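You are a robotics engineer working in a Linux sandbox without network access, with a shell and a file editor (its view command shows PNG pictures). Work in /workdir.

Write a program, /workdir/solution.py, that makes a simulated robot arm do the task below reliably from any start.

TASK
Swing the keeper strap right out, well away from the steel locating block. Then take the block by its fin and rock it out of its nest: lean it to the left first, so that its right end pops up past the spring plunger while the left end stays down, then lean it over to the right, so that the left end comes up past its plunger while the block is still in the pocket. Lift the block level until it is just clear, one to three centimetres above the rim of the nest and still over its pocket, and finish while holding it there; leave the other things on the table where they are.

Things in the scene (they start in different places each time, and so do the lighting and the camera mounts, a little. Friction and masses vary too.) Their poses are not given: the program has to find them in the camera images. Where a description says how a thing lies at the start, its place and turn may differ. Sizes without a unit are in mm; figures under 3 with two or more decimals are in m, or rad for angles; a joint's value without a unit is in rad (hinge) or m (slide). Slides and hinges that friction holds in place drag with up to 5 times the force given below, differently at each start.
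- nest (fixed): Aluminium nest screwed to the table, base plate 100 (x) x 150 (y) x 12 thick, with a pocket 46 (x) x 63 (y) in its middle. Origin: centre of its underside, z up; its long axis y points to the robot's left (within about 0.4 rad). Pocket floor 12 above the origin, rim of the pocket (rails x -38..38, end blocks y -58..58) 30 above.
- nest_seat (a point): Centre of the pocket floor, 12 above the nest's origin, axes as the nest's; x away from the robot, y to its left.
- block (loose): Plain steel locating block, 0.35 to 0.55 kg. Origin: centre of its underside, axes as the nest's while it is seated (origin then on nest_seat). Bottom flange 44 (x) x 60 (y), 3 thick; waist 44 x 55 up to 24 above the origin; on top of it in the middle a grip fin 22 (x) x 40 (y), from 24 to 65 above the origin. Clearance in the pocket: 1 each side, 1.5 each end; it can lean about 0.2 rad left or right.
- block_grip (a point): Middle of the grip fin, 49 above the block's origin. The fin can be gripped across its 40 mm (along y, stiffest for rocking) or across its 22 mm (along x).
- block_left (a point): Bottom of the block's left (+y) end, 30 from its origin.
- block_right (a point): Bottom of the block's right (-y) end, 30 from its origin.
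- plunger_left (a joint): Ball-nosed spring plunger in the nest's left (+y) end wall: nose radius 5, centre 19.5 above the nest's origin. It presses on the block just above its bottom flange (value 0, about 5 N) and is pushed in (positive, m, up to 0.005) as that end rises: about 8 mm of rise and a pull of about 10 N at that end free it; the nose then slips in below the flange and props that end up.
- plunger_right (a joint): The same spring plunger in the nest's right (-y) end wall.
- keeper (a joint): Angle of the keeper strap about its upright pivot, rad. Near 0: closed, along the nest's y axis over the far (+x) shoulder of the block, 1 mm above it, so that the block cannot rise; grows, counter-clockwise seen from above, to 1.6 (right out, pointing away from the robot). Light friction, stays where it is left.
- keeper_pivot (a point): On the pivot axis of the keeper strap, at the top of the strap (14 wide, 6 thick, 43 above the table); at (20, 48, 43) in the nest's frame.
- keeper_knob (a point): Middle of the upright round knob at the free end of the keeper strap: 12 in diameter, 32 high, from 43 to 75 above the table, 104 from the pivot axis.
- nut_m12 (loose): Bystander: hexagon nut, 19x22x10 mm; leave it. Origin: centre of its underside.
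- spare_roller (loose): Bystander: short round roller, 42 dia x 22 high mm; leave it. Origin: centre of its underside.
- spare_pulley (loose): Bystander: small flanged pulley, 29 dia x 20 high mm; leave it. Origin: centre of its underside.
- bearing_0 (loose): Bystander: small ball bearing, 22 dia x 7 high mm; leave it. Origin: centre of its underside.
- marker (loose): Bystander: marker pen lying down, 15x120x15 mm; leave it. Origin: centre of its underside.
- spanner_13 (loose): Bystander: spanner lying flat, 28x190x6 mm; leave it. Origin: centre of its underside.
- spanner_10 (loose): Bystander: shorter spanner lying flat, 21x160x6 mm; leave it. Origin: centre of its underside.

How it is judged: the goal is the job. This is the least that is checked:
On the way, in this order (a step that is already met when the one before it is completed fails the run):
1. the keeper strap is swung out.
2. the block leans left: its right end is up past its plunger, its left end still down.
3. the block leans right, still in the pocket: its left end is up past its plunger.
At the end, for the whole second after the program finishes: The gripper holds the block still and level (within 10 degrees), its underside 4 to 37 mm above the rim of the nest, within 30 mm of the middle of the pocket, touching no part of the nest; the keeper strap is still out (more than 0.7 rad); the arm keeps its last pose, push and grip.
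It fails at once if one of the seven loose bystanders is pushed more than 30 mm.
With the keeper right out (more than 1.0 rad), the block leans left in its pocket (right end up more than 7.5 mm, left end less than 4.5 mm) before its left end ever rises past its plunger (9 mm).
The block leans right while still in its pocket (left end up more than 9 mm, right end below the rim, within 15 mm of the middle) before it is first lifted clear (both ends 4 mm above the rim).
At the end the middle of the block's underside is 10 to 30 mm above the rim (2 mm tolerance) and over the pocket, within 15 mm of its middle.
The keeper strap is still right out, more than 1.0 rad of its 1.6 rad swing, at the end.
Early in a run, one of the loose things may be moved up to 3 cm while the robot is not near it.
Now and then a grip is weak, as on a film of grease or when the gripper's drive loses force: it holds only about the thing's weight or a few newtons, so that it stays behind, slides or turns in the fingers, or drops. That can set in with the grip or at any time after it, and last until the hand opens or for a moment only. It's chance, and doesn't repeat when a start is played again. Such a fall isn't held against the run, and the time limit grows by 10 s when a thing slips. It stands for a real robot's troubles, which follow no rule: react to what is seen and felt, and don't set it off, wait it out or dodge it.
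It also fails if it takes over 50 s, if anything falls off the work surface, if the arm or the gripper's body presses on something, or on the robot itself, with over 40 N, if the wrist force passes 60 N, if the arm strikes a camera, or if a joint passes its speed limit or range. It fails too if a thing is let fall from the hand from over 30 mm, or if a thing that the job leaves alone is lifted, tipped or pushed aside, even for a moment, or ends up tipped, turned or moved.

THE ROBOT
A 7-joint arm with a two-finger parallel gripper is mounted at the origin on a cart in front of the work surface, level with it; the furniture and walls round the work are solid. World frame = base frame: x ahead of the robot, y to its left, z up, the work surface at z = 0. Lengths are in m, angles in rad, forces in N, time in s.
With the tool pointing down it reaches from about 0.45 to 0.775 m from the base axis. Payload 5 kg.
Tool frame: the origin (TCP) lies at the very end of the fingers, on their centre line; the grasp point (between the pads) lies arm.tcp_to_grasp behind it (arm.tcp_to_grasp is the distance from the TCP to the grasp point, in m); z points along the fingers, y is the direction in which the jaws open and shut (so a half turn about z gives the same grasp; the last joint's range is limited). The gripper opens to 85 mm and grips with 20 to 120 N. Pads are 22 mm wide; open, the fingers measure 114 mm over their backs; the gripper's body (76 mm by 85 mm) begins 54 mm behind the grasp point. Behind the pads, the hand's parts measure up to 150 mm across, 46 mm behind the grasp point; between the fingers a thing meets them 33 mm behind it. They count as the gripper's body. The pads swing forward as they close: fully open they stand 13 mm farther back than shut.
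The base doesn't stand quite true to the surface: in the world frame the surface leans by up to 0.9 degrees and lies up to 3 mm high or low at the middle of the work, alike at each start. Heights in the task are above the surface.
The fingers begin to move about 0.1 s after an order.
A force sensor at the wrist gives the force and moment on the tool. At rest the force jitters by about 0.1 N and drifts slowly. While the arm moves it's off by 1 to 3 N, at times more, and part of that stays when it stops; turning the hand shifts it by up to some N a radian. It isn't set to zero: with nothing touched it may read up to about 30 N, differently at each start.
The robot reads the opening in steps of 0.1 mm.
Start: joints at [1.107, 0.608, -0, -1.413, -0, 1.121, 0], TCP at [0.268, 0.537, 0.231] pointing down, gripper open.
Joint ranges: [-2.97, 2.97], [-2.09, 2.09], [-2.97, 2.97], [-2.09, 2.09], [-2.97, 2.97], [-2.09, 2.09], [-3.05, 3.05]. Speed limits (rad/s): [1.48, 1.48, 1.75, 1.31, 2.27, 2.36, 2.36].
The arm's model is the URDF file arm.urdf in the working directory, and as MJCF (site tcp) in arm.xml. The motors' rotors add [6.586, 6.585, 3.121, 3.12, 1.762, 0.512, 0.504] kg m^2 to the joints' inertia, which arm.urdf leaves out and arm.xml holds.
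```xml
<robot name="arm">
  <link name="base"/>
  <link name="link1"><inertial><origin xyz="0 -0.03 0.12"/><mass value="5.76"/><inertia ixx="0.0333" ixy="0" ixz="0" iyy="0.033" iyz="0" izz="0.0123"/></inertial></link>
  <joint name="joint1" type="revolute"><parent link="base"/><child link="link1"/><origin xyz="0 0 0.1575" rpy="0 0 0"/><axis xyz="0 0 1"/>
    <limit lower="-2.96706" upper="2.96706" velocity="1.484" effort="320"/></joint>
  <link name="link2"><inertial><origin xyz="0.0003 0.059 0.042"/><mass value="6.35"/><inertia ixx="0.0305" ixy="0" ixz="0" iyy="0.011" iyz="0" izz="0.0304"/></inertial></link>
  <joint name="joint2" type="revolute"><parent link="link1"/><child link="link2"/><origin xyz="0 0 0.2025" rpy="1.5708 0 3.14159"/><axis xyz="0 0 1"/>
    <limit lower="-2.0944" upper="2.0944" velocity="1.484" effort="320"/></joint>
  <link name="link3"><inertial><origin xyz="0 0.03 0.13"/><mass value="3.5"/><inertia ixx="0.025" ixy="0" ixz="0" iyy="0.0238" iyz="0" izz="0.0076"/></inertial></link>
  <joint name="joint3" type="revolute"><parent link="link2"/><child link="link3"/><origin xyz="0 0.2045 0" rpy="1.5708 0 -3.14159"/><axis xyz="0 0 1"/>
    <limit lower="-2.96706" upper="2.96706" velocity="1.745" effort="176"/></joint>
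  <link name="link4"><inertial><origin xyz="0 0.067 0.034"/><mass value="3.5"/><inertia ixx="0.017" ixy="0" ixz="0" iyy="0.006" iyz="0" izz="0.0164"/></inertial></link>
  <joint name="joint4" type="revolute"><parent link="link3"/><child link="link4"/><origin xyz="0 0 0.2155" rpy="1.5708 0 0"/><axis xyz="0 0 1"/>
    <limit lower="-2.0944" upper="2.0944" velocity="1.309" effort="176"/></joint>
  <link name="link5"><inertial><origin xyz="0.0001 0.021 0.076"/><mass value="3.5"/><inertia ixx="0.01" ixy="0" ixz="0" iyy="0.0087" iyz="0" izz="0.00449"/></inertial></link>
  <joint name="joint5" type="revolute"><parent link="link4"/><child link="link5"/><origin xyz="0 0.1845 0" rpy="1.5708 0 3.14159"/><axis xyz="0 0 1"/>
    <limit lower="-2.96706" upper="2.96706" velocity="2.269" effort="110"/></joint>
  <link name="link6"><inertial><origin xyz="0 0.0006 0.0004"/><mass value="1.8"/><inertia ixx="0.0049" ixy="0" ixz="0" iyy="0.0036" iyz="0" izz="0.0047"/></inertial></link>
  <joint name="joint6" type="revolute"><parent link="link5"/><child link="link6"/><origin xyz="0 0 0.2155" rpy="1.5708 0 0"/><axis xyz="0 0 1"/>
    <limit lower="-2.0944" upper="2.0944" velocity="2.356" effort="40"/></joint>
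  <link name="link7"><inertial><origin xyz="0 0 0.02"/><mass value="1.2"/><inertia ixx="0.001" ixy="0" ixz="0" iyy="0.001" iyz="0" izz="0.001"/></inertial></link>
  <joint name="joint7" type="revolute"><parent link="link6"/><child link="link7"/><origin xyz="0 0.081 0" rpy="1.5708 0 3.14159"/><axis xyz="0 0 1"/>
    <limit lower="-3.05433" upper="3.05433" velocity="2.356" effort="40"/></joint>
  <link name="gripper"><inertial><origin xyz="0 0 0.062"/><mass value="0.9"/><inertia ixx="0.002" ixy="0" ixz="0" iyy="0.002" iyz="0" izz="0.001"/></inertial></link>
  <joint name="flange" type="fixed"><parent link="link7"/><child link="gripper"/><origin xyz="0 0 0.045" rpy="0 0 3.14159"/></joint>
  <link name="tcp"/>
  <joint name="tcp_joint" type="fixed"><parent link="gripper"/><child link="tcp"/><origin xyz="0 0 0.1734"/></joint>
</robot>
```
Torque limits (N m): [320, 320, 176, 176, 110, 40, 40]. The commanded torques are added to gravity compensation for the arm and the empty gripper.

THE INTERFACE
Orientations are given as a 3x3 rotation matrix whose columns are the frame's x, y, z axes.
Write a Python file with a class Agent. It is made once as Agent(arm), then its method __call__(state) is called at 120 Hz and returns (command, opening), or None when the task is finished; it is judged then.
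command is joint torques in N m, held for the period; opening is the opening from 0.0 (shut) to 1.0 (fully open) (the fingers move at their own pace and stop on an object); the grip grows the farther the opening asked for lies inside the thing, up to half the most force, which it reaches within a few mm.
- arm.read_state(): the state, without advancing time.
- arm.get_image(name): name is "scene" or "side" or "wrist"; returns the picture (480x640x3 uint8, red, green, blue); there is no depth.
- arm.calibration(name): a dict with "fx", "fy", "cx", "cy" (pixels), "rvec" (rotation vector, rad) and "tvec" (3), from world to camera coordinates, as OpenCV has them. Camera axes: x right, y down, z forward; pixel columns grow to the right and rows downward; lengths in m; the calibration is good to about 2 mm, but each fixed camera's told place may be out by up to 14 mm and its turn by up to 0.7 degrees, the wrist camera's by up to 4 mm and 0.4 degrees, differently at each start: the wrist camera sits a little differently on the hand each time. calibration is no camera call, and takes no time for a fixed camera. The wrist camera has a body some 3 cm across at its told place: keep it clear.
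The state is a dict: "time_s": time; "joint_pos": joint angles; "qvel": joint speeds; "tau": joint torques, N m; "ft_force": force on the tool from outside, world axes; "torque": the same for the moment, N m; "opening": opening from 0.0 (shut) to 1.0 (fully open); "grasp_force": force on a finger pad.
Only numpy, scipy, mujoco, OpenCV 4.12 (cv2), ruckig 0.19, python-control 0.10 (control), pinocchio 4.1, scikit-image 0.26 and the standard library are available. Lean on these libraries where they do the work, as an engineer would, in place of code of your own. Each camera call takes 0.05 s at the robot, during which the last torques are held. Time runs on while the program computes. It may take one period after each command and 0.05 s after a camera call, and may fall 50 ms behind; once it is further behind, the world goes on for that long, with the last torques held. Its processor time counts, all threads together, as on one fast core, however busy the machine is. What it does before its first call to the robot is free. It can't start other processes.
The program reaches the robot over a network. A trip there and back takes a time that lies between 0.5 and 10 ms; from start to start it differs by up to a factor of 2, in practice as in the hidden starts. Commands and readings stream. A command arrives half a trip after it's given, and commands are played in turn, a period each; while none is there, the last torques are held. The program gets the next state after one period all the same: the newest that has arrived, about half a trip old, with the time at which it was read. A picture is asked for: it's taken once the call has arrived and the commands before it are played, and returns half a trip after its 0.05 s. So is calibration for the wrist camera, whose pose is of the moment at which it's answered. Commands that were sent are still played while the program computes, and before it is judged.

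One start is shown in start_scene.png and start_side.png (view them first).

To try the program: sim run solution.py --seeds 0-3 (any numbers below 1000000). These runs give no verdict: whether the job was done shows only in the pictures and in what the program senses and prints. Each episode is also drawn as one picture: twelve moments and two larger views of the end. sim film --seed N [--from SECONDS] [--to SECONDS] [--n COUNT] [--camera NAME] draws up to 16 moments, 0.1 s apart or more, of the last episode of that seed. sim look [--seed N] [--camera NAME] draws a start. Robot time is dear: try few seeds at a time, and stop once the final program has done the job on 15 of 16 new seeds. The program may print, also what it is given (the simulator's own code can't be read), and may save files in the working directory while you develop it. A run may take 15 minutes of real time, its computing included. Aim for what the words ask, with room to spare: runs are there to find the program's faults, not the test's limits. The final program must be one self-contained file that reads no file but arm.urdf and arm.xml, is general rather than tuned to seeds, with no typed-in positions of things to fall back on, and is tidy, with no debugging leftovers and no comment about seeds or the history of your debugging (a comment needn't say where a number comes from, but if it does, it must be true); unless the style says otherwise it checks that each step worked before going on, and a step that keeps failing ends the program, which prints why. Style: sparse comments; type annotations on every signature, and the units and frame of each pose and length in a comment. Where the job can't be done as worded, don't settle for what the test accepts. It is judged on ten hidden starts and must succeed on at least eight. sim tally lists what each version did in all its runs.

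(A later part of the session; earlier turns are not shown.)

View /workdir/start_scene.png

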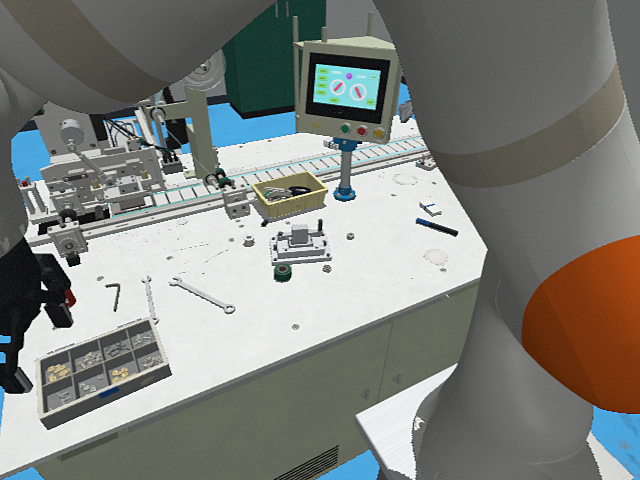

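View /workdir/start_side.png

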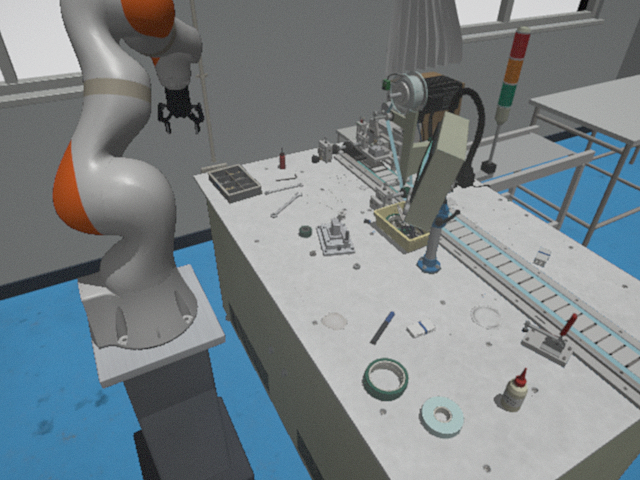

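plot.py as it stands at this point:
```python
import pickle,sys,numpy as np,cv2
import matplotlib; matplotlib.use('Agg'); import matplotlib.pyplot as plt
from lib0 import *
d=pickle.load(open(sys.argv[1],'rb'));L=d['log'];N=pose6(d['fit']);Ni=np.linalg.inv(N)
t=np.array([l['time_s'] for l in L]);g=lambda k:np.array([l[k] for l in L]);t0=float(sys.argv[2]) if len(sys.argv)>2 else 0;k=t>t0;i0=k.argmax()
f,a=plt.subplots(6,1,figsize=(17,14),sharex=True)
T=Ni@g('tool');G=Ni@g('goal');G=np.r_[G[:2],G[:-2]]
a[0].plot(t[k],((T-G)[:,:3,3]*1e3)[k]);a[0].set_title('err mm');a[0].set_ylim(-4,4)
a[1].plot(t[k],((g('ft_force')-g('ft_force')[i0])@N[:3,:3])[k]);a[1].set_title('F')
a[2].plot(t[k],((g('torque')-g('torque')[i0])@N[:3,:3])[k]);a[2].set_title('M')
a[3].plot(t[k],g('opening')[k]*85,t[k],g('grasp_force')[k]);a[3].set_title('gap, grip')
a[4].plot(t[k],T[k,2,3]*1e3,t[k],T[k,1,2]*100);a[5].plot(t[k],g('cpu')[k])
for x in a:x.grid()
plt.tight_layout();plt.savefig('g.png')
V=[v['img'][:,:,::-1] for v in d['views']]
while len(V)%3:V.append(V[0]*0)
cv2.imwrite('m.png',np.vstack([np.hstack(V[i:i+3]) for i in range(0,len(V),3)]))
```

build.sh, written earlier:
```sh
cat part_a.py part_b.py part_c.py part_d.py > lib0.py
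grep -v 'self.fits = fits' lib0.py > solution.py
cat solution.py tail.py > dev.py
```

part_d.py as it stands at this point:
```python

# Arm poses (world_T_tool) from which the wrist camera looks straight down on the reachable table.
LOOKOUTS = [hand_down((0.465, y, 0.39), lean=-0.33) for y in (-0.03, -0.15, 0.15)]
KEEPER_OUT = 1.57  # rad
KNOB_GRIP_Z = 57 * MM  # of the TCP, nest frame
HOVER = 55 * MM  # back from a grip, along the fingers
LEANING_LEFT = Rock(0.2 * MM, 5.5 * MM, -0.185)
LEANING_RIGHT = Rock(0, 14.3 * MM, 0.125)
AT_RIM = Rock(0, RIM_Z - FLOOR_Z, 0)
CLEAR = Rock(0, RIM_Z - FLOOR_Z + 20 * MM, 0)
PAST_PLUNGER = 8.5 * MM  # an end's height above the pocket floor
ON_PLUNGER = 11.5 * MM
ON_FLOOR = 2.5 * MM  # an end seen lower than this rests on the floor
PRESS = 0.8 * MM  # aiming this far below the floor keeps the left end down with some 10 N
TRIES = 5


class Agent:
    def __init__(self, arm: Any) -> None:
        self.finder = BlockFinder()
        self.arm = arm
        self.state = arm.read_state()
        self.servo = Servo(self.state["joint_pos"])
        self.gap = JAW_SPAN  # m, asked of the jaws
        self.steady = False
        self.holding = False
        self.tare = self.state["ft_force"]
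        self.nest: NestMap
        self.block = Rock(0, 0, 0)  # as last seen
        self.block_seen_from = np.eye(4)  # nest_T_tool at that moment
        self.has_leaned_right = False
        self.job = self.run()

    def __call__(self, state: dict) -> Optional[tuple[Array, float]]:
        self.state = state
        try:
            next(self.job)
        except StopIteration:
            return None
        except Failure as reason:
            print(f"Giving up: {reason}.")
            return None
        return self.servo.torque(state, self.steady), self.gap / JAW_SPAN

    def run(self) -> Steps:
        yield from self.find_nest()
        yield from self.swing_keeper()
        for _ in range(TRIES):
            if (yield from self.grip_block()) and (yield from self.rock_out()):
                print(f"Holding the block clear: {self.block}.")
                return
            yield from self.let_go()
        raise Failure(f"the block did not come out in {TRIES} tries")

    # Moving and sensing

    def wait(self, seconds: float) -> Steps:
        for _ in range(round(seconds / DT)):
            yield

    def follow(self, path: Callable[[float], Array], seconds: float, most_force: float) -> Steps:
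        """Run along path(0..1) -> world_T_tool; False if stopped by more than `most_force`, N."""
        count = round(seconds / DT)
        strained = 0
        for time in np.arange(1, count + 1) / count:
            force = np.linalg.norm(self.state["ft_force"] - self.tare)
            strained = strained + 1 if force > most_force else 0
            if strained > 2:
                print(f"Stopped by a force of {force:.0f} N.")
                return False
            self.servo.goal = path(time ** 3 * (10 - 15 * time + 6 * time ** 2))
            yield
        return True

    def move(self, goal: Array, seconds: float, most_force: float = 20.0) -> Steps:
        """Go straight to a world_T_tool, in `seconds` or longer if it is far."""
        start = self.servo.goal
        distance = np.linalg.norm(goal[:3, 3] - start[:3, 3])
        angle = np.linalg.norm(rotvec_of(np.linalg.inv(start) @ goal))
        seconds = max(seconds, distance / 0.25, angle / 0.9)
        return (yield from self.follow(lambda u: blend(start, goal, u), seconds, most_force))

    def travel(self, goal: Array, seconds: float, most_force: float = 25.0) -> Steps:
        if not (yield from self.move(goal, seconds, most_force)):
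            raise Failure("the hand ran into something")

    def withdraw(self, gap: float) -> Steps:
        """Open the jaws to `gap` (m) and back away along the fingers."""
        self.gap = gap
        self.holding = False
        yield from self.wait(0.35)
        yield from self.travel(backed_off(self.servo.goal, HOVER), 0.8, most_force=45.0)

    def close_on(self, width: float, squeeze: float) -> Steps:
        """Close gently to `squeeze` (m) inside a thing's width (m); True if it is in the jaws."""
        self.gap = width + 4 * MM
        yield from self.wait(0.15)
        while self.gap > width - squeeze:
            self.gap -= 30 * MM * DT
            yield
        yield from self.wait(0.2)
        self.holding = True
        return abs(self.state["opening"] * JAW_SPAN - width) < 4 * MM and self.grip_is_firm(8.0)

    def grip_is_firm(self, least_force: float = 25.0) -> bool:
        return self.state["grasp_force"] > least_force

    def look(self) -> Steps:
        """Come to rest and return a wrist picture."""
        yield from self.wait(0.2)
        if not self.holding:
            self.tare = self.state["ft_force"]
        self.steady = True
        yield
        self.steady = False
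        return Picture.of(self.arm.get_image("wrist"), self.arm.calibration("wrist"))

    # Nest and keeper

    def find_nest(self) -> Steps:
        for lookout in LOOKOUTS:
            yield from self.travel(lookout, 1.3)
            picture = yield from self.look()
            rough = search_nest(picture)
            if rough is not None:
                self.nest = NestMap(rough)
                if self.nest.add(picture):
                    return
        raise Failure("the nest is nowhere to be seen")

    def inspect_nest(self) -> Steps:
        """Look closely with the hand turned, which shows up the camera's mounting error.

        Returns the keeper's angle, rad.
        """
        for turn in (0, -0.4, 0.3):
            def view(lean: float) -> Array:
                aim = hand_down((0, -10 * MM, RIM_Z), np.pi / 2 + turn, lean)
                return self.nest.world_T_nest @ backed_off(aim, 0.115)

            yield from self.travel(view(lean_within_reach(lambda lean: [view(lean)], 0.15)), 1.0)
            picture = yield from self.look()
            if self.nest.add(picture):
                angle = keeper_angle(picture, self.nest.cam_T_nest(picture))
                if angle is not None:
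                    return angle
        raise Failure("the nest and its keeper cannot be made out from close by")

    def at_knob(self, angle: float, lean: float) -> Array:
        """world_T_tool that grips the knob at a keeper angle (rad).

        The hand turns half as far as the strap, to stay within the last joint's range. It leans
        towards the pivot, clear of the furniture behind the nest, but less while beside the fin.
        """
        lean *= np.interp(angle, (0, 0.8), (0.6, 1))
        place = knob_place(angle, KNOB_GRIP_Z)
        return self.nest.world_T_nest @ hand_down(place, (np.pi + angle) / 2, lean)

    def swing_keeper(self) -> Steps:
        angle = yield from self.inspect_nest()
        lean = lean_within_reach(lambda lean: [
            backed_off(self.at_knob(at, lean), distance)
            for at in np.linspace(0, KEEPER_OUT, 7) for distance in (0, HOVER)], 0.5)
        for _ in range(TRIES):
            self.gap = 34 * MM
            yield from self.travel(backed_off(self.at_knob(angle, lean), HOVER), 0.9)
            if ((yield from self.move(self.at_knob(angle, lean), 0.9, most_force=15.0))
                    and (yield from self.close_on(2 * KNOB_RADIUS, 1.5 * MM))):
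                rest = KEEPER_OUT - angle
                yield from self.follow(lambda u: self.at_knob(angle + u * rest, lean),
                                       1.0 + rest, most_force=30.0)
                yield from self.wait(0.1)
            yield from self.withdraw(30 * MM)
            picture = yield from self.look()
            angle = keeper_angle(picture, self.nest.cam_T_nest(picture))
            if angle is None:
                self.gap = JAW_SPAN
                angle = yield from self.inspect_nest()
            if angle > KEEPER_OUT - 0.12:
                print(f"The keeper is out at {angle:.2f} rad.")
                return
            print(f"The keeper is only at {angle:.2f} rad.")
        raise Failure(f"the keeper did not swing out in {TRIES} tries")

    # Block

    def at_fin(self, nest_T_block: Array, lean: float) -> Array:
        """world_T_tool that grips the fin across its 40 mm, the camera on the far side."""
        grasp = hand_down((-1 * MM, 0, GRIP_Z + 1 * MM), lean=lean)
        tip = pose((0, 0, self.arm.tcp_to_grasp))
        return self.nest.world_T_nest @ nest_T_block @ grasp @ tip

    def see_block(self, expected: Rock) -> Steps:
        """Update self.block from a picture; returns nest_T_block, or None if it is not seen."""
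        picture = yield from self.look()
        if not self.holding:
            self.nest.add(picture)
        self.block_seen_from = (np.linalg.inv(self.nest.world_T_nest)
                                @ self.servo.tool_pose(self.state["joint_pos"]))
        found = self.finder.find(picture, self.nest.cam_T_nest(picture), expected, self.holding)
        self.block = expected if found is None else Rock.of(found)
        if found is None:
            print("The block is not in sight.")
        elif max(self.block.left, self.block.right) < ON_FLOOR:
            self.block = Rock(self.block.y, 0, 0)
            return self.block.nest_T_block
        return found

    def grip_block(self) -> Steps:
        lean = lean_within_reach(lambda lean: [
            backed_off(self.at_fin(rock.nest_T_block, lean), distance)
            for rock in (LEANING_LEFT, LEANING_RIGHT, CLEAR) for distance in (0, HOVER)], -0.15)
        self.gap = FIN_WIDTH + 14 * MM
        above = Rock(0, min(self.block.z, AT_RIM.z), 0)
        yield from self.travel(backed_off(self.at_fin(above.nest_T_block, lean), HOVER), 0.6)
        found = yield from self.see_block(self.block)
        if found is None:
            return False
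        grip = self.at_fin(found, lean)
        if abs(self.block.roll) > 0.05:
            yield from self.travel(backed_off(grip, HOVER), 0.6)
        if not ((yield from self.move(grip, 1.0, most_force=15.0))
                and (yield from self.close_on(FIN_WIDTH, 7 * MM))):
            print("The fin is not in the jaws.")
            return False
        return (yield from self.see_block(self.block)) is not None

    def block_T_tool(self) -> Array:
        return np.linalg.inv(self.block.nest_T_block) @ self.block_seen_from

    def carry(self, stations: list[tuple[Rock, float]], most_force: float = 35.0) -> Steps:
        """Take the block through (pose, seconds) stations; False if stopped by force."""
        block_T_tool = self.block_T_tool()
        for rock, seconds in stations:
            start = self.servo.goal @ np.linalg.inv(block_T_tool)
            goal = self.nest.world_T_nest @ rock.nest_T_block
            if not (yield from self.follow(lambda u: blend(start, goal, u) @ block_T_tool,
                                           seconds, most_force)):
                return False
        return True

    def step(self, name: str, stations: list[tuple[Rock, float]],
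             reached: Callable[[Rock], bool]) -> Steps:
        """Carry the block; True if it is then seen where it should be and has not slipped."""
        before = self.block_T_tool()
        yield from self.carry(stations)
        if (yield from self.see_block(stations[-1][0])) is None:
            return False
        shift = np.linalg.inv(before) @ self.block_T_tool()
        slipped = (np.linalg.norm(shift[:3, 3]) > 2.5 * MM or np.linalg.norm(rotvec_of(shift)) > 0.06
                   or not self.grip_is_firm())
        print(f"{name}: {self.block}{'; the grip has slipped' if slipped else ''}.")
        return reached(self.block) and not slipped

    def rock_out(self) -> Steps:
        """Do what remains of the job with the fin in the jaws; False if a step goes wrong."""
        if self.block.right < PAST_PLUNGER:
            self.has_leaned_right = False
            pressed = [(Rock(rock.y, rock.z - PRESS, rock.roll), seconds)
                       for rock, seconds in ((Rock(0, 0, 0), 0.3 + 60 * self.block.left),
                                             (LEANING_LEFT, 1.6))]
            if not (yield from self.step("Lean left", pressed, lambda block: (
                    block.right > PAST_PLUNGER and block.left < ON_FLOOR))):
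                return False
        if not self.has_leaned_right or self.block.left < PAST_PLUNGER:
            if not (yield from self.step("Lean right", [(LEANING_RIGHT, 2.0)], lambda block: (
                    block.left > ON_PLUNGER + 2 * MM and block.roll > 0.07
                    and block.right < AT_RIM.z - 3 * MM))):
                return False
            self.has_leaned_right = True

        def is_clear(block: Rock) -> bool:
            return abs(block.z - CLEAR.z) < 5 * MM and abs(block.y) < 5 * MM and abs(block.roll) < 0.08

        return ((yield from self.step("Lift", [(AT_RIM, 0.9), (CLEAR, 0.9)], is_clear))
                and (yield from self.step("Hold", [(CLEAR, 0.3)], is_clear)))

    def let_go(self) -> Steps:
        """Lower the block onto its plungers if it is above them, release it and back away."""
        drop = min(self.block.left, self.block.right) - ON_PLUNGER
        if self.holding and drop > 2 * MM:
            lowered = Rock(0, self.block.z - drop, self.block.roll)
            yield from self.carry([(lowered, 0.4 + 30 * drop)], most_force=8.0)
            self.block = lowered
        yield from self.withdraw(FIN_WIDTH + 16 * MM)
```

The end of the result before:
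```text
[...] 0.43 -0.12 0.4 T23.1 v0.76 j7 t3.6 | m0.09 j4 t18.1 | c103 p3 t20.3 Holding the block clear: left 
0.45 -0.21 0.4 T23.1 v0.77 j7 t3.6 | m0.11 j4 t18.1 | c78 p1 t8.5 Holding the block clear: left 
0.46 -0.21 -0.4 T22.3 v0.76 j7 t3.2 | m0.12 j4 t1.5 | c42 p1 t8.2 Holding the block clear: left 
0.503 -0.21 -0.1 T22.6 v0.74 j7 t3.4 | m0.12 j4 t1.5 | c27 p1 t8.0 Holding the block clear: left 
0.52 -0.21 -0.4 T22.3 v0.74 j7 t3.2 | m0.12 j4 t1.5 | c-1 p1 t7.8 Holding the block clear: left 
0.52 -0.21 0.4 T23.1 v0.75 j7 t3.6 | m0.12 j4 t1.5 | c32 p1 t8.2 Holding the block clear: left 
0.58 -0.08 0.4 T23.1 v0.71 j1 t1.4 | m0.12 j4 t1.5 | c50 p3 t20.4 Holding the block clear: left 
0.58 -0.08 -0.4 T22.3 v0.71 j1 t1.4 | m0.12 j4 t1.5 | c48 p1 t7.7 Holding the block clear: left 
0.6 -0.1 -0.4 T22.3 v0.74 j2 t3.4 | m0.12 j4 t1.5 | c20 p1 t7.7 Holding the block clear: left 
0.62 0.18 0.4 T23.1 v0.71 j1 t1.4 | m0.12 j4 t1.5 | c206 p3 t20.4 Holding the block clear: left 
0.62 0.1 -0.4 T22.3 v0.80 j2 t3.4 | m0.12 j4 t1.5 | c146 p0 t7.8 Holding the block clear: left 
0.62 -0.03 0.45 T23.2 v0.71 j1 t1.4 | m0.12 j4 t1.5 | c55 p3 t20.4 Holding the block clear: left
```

```bash
cd /workdir; python3 - <<'E'
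s=open('part_d.py').read()
s=s.replace('''        self.holding = True
        return abs(self.state["opening"] * JAW_SPAN - width) < 4 * MM and self.grip_is_firm(8.0)
''','''        error = abs(self.state["opening"] * JAW_SPAN - width)
        self.holding = error < 4 * MM and self.grip_is_firm(8.0)
        return self.holding
''')
open('part_d.py','w').write(s)
E
sh build.sh; mkdir -p old; mv data/r_* old; sim run dev.py --seeds 20-23
```

```text
seed 20: ran (24.67 s, 0.18 s of it while the program computed)
  peaks (forces smoothed over 0.04 s; joint_speed as a share of its limit): {'wrist_N': 13.95, 'joint_speed': 0.71}
  printed:
    The keeper is out at 1.56 rad.
    Lean left: left end -1.2 mm, right end 10.6 mm above the floor, -0.3 mm off centre.
    Lean right: left end 18.3 mm, right end 10.5 mm above the floor, 1.1 mm off centre.
    Lift: left end 38.0 mm, right end 37.3 mm above the floor, 0.8 mm off centre.
    Hold: left end 38.6 mm, right end 37.8 mm above the floor, 1.0 mm off centre.
    Holding the block clear: left end 38.6 mm, right end 37.8 mm above the floor, 1.0 mm off centre.
    data/r_15355_1964.pkl
seed 21: ran (24.19 s, 0.18 s of it while the program computed)
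  peaks (forces smoothed over 0.04 s; joint_speed as a share of its limit): {'wrist_N': 13.56, 'joint_speed': 0.71}
  printed:
    The keeper is out at 1.55 rad.
    Lean left: left end -0.8 mm, right end 10.6 mm above the floor, 0.0 mm off centre.
    Lean right: left end 18.3 mm, right end 11.0 mm above the floor, 0.6 mm off centre.
    Lift: left end 37.5 mm, right end 37.6 mm above the floor, -0.2 mm off centre.
    Hold: left end 37.8 mm, right end 37.8 mm above the floor, -0.2 mm off centre.
    Holding the block clear: left end 37.8 mm, right end 37.8 mm above the floor, -0.2 mm off centre.
    data/r_15354_1966.pkl
seed 22: ran (24.76 s, 0.17 s of it while the program computed)
  peaks (forces smoothed over 0.04 s; joint_speed as a share of its limit): {'wrist_N': 12.14, 'joint_speed': 0.71}
  printed:
    The keeper is out at 1.56 rad.
    Lean left: left end -0.5 mm, right end 10.8 mm above the floor, -0.2 mm off centre.
    Lean right: left end 18.2 mm, right end 10.5 mm above the floor, 1.4 mm off centre.
    Lift: left end 37.7 mm, right end 37.9 mm above the floor, 0.1 mm off centre.
    Hold: left end 37.6 mm, right end 37.6 mm above the floor, 0.3 mm off centre.
    Holding the block clear: left end 37.6 mm, right end 37.6 mm above the floor, 0.3 mm off centre.
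    data/r_15356_1968.pkl
seed 23: ran (24.24 s, 0.17 s of it while the program computed)
  peaks (forces smoothed over 0.04 s; joint_speed as a share of its limit): {'wrist_N': 12.74, 'joint_speed': 0.71}
  printed:
    The keeper is out at 1.56 rad.
    Lean left: left end -0.4 mm, right end 10.4 mm above the floor, 0.5 mm off centre.
    Lean right: left end 18.2 mm, right end 10.5 mm above the floor, 1.2 mm off centre.
    Lift: left end 37.7 mm, right end 38.1 mm above the floor, -0.6 mm off centre.
    Hold: left end 37.2 mm, right end 37.5 mm above the floor, -0.6 mm off centre.
    Holding the block clear: left end 37.2 mm, right end 37.5 mm above the floor, -0.6 mm off centre.
    data/r_15354_1965.pkl
seed 20 drawn, picture: /workdir/pics/film_9_20.png
seed 21 drawn, picture: /workdir/pics/film_9_21.png
seed 22 drawn, picture: /workdir/pics/film_9_22.png
seed 23 drawn, picture: /workdir/pics/film_9_23.png
4 run
```

```bash
cd /workdir; python3 plot.py data/r_15354_1966.pkl 5
```

View /workdir/pics/film_9_21.png

View /workdir/m.png

View /workdir/g.png

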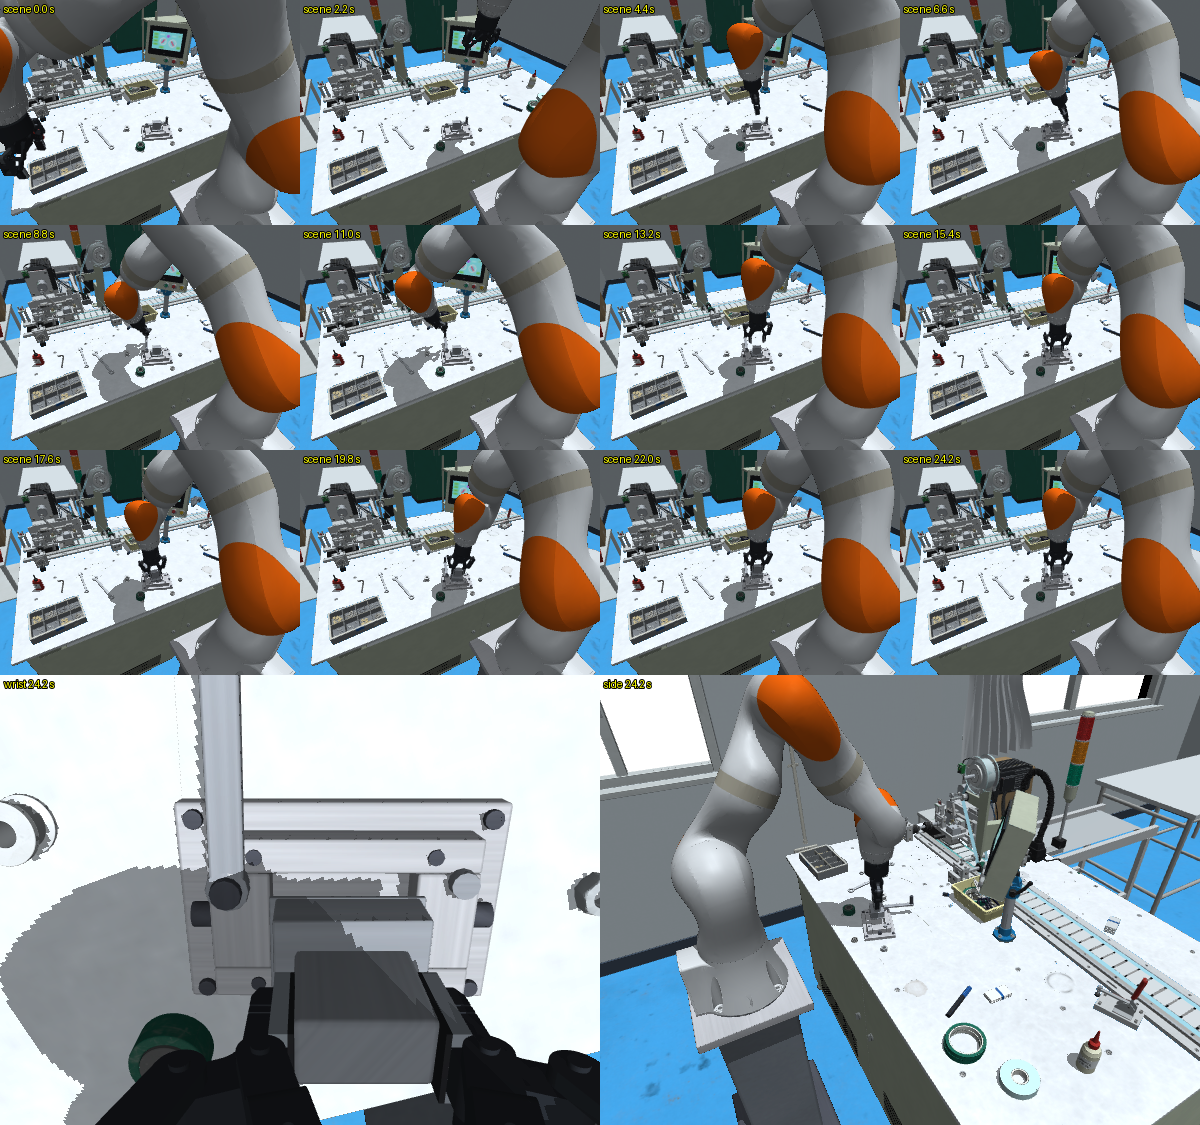

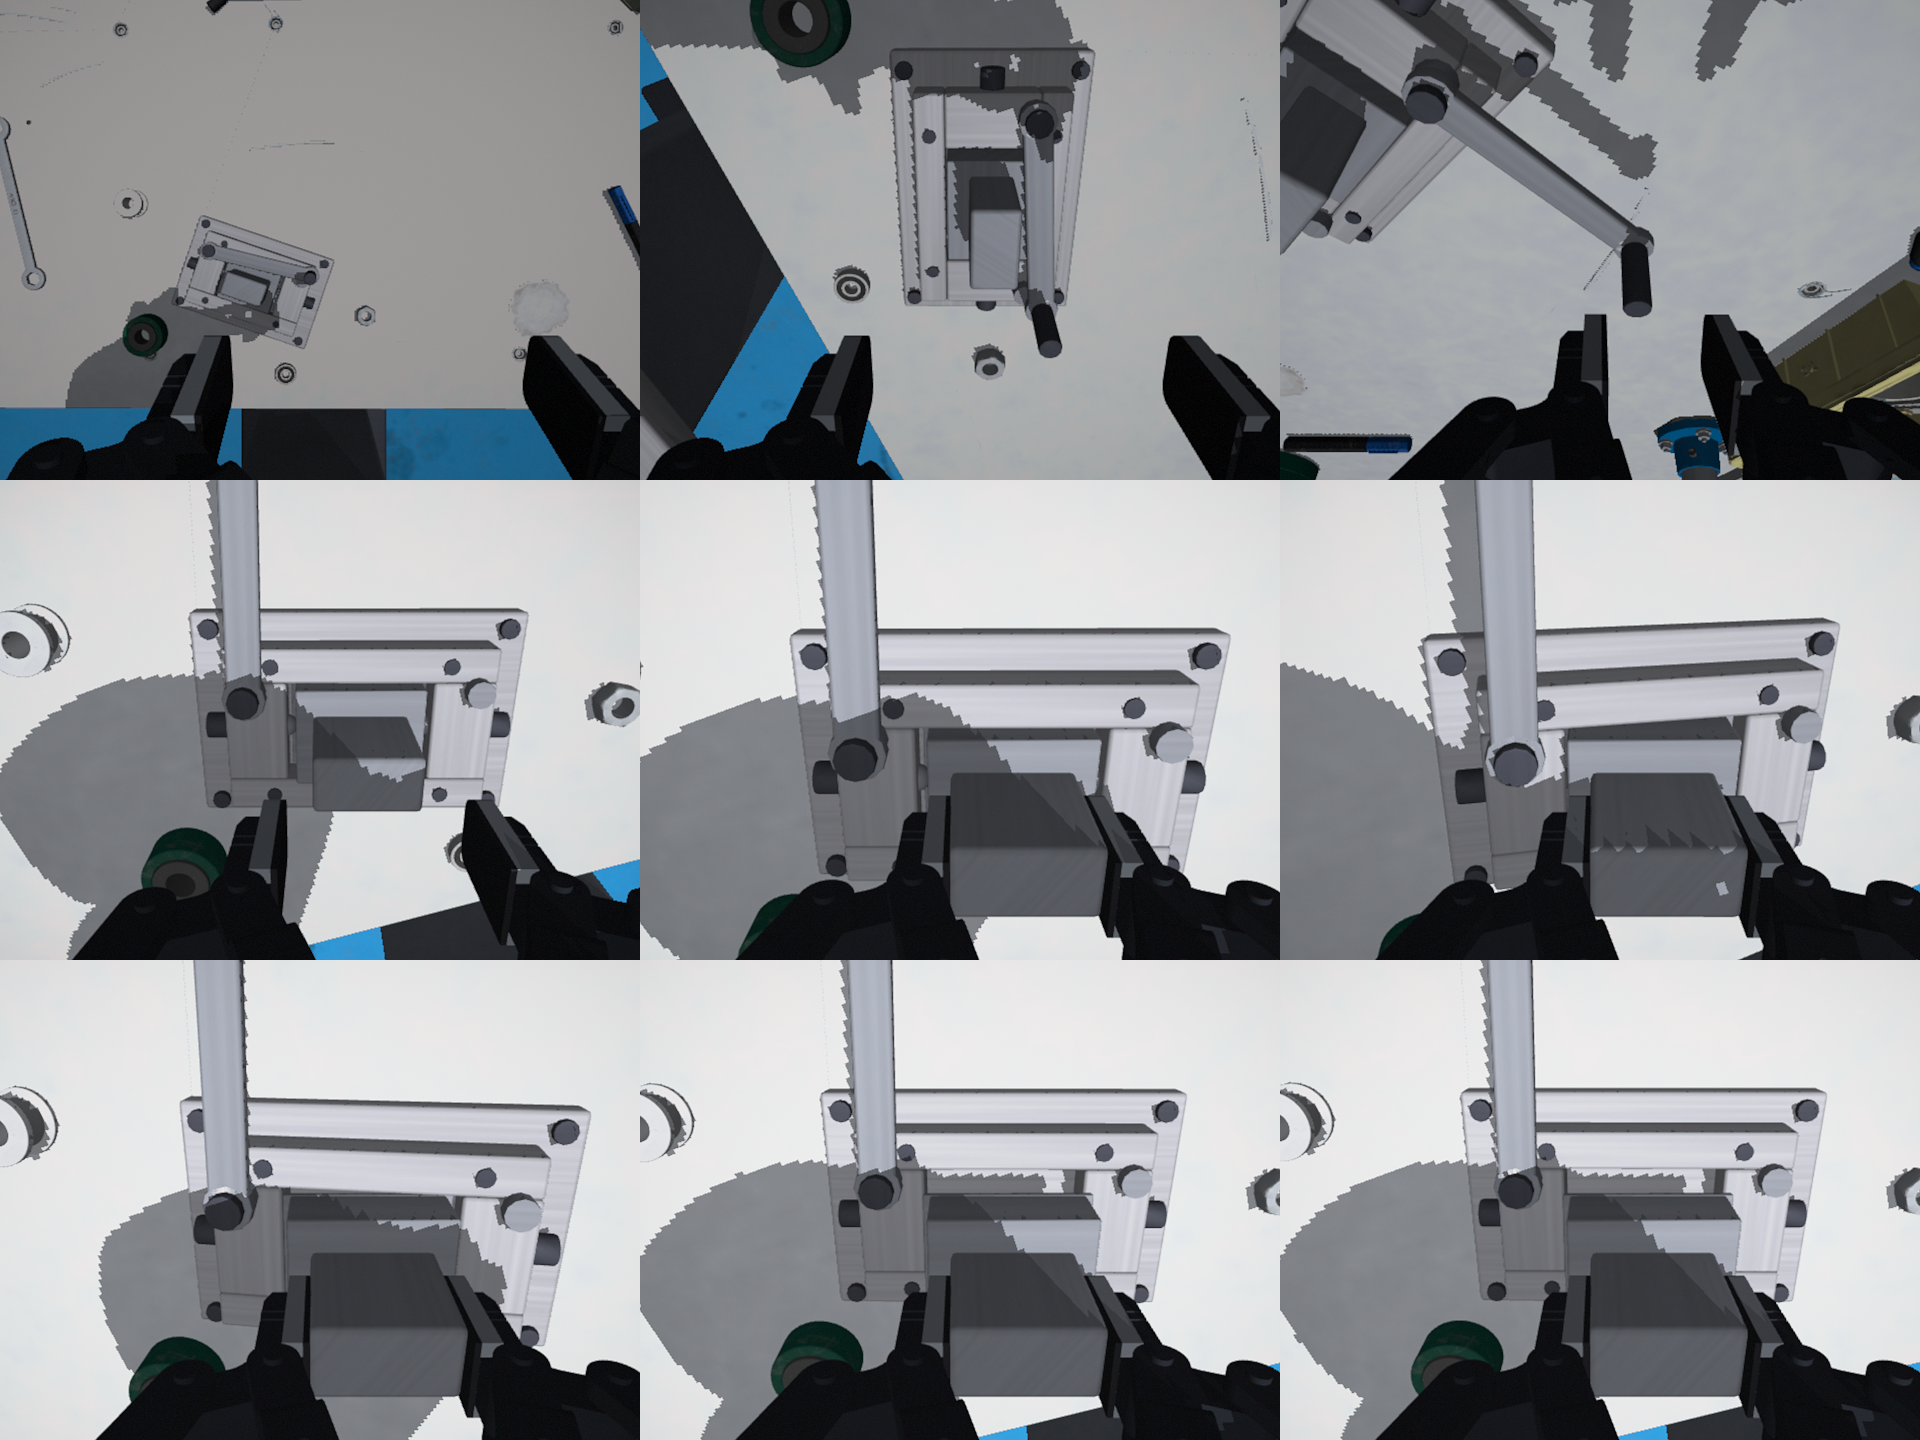

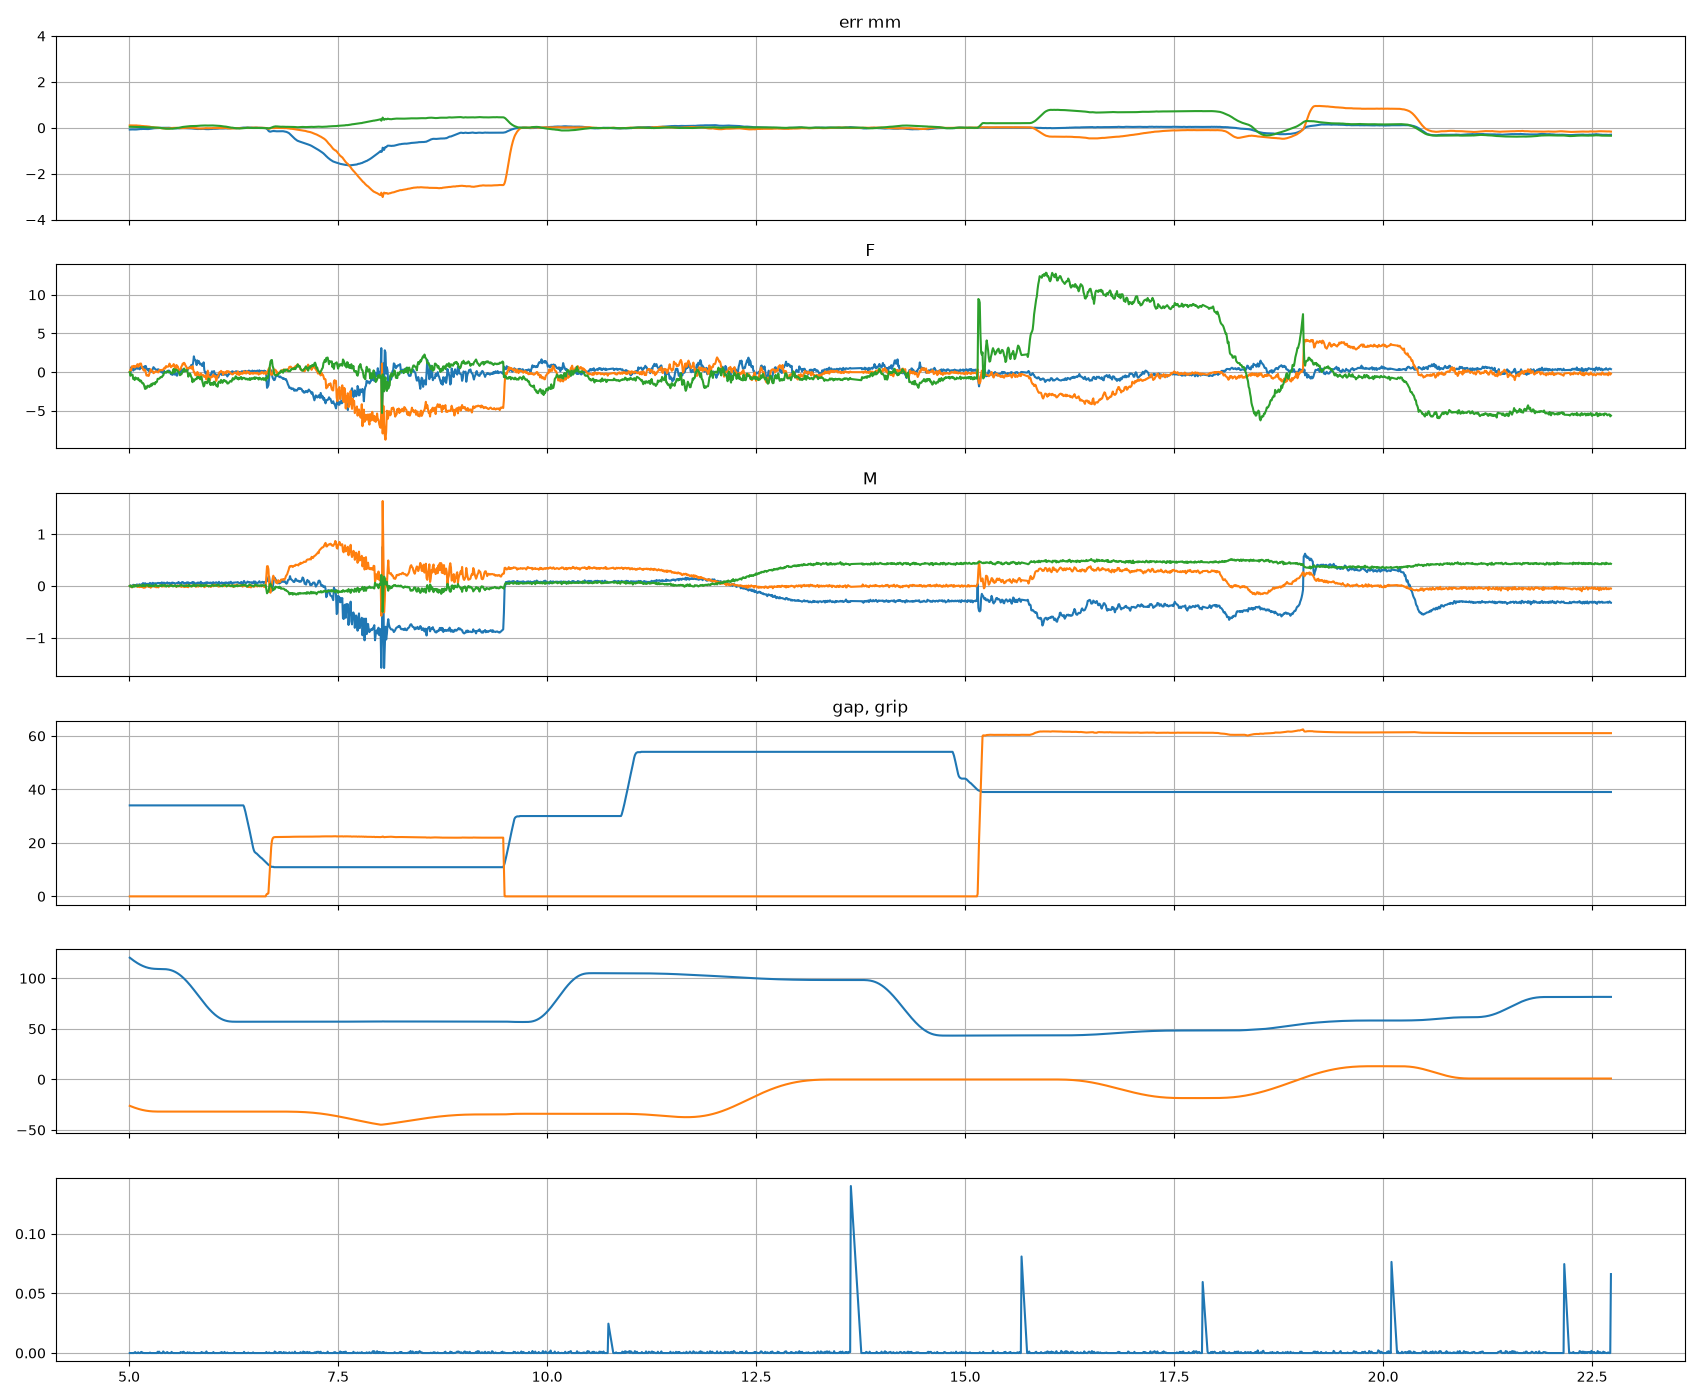

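```bash
cd /workdir; sed -i 's/lean \*= np.interp(angle, (0, 0.8), (0.6, 1))/lean *= 0.6 + 0.4 * np.sin(min(1.5 * angle, np.pi \/ 2))/' part_d.py; sh build.sh
cat > fault.py <<'E'

_B=Agent
class Agent(_B):
    def __init__(s,arm):
        s._t0=None; s._todo=list(FAULTS); _B.__init__(s,arm)
    def step(s,name,*a):
        if s._todo and s._todo[0][0]==name:
            _,d,s._g=s._todo.pop(0); s._t0=s.state['time_s']+d; print('  [fault',name,round(s._t0,1),']')
        return _B.step(s,name,*a)
    def __call__(s,st):
        on=s._t0 is not None and st['time_s']>s._t0
        if on: st=dict(st,grasp_force=60.)
        r=_B.__call__(s,st)
        if on and r is not None:
            if s.gap>.045: s._t0=None
            else: r=(r[0],s._g/85)
        return r
E
(cat dev.py; echo 'FAULTS=[("Lean left",0.2,40.5),("Lift",1.7,40.3)]'; cat fault.py) > f1.py
(cat dev.py; echo 'FAULTS=[("Lean right",0.2,39.9),("Lift",1.0,39.9)]'; cat fault.py) > f2.py
sim run f1.py --seeds 36; sim run f2.py --seeds 11
```

```text
seed 36: ran (38.52 s, 0.19 s of it while the program computed)
  peaks (forces smoothed over 0.04 s; joint_speed as a share of its limit): {'wrist_N': 33.81, 'joint_speed': 0.71}
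  printed:
    The keeper is out at 1.56 rad.
      [fault Lean left 16.2 ]
    Lean left: left end 0.1 mm, right end 13.6 mm above the floor, -2.4 mm off centre.
    Lean right: left end 15.3 mm, right end 5.1 mm above the floor, 2.7 mm off centre; the grip has slipped.
    Stopped by a force of 36 N.
    Lean left: left end 11.2 mm, right end 4.7 mm above the floor, 1.7 mm off centre; the grip has slipped.
    Stopped by a force of 36 N.
    Lean right: left end 27.0 mm, right end 21.0 mm above the floor, 3.1 mm off centre.
    Stopped by a force of 33 N.
    The block is not in sight.
    The block is not in sight.
    Giving up: the block did not come out in 5 tries.
    data/r_15498_2088.pkl
seed 36 drawn, picture: /workdir/pics/film_10_36.png
1 run
seed 11: ran (33.01 s, 0.31 s of it while the program computed)
  peaks (forces smoothed over 0.04 s; joint_speed as a share of its limit): {'wrist_N': 13.11, 'joint_speed': 0.71}
  printed:
    The keeper is out at 1.56 rad.
    Lean left: left end -0.3 mm, right end 10.8 mm above the floor, 0.3 mm off centre.
      [fault Lean right 18.1 ]
    Lean right: left end 19.8 mm, right end 12.2 mm above the floor, 0.3 mm off centre.
      [fault Lift 21.1 ]
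    Lift: left end 10.1 mm, right end 10.5 mm above the floor, -0.5 mm off centre; the grip has slipped.
    The block is not in sight.
    The block is not in sight.
    The block is not in sight.
    The block is not in sight.
    Giving up: the block did not come out in 5 tries.
    data/r_15581_2114.pkl
seed 11 drawn, picture: /workdir/pics/film_11_11.png
1 run
```

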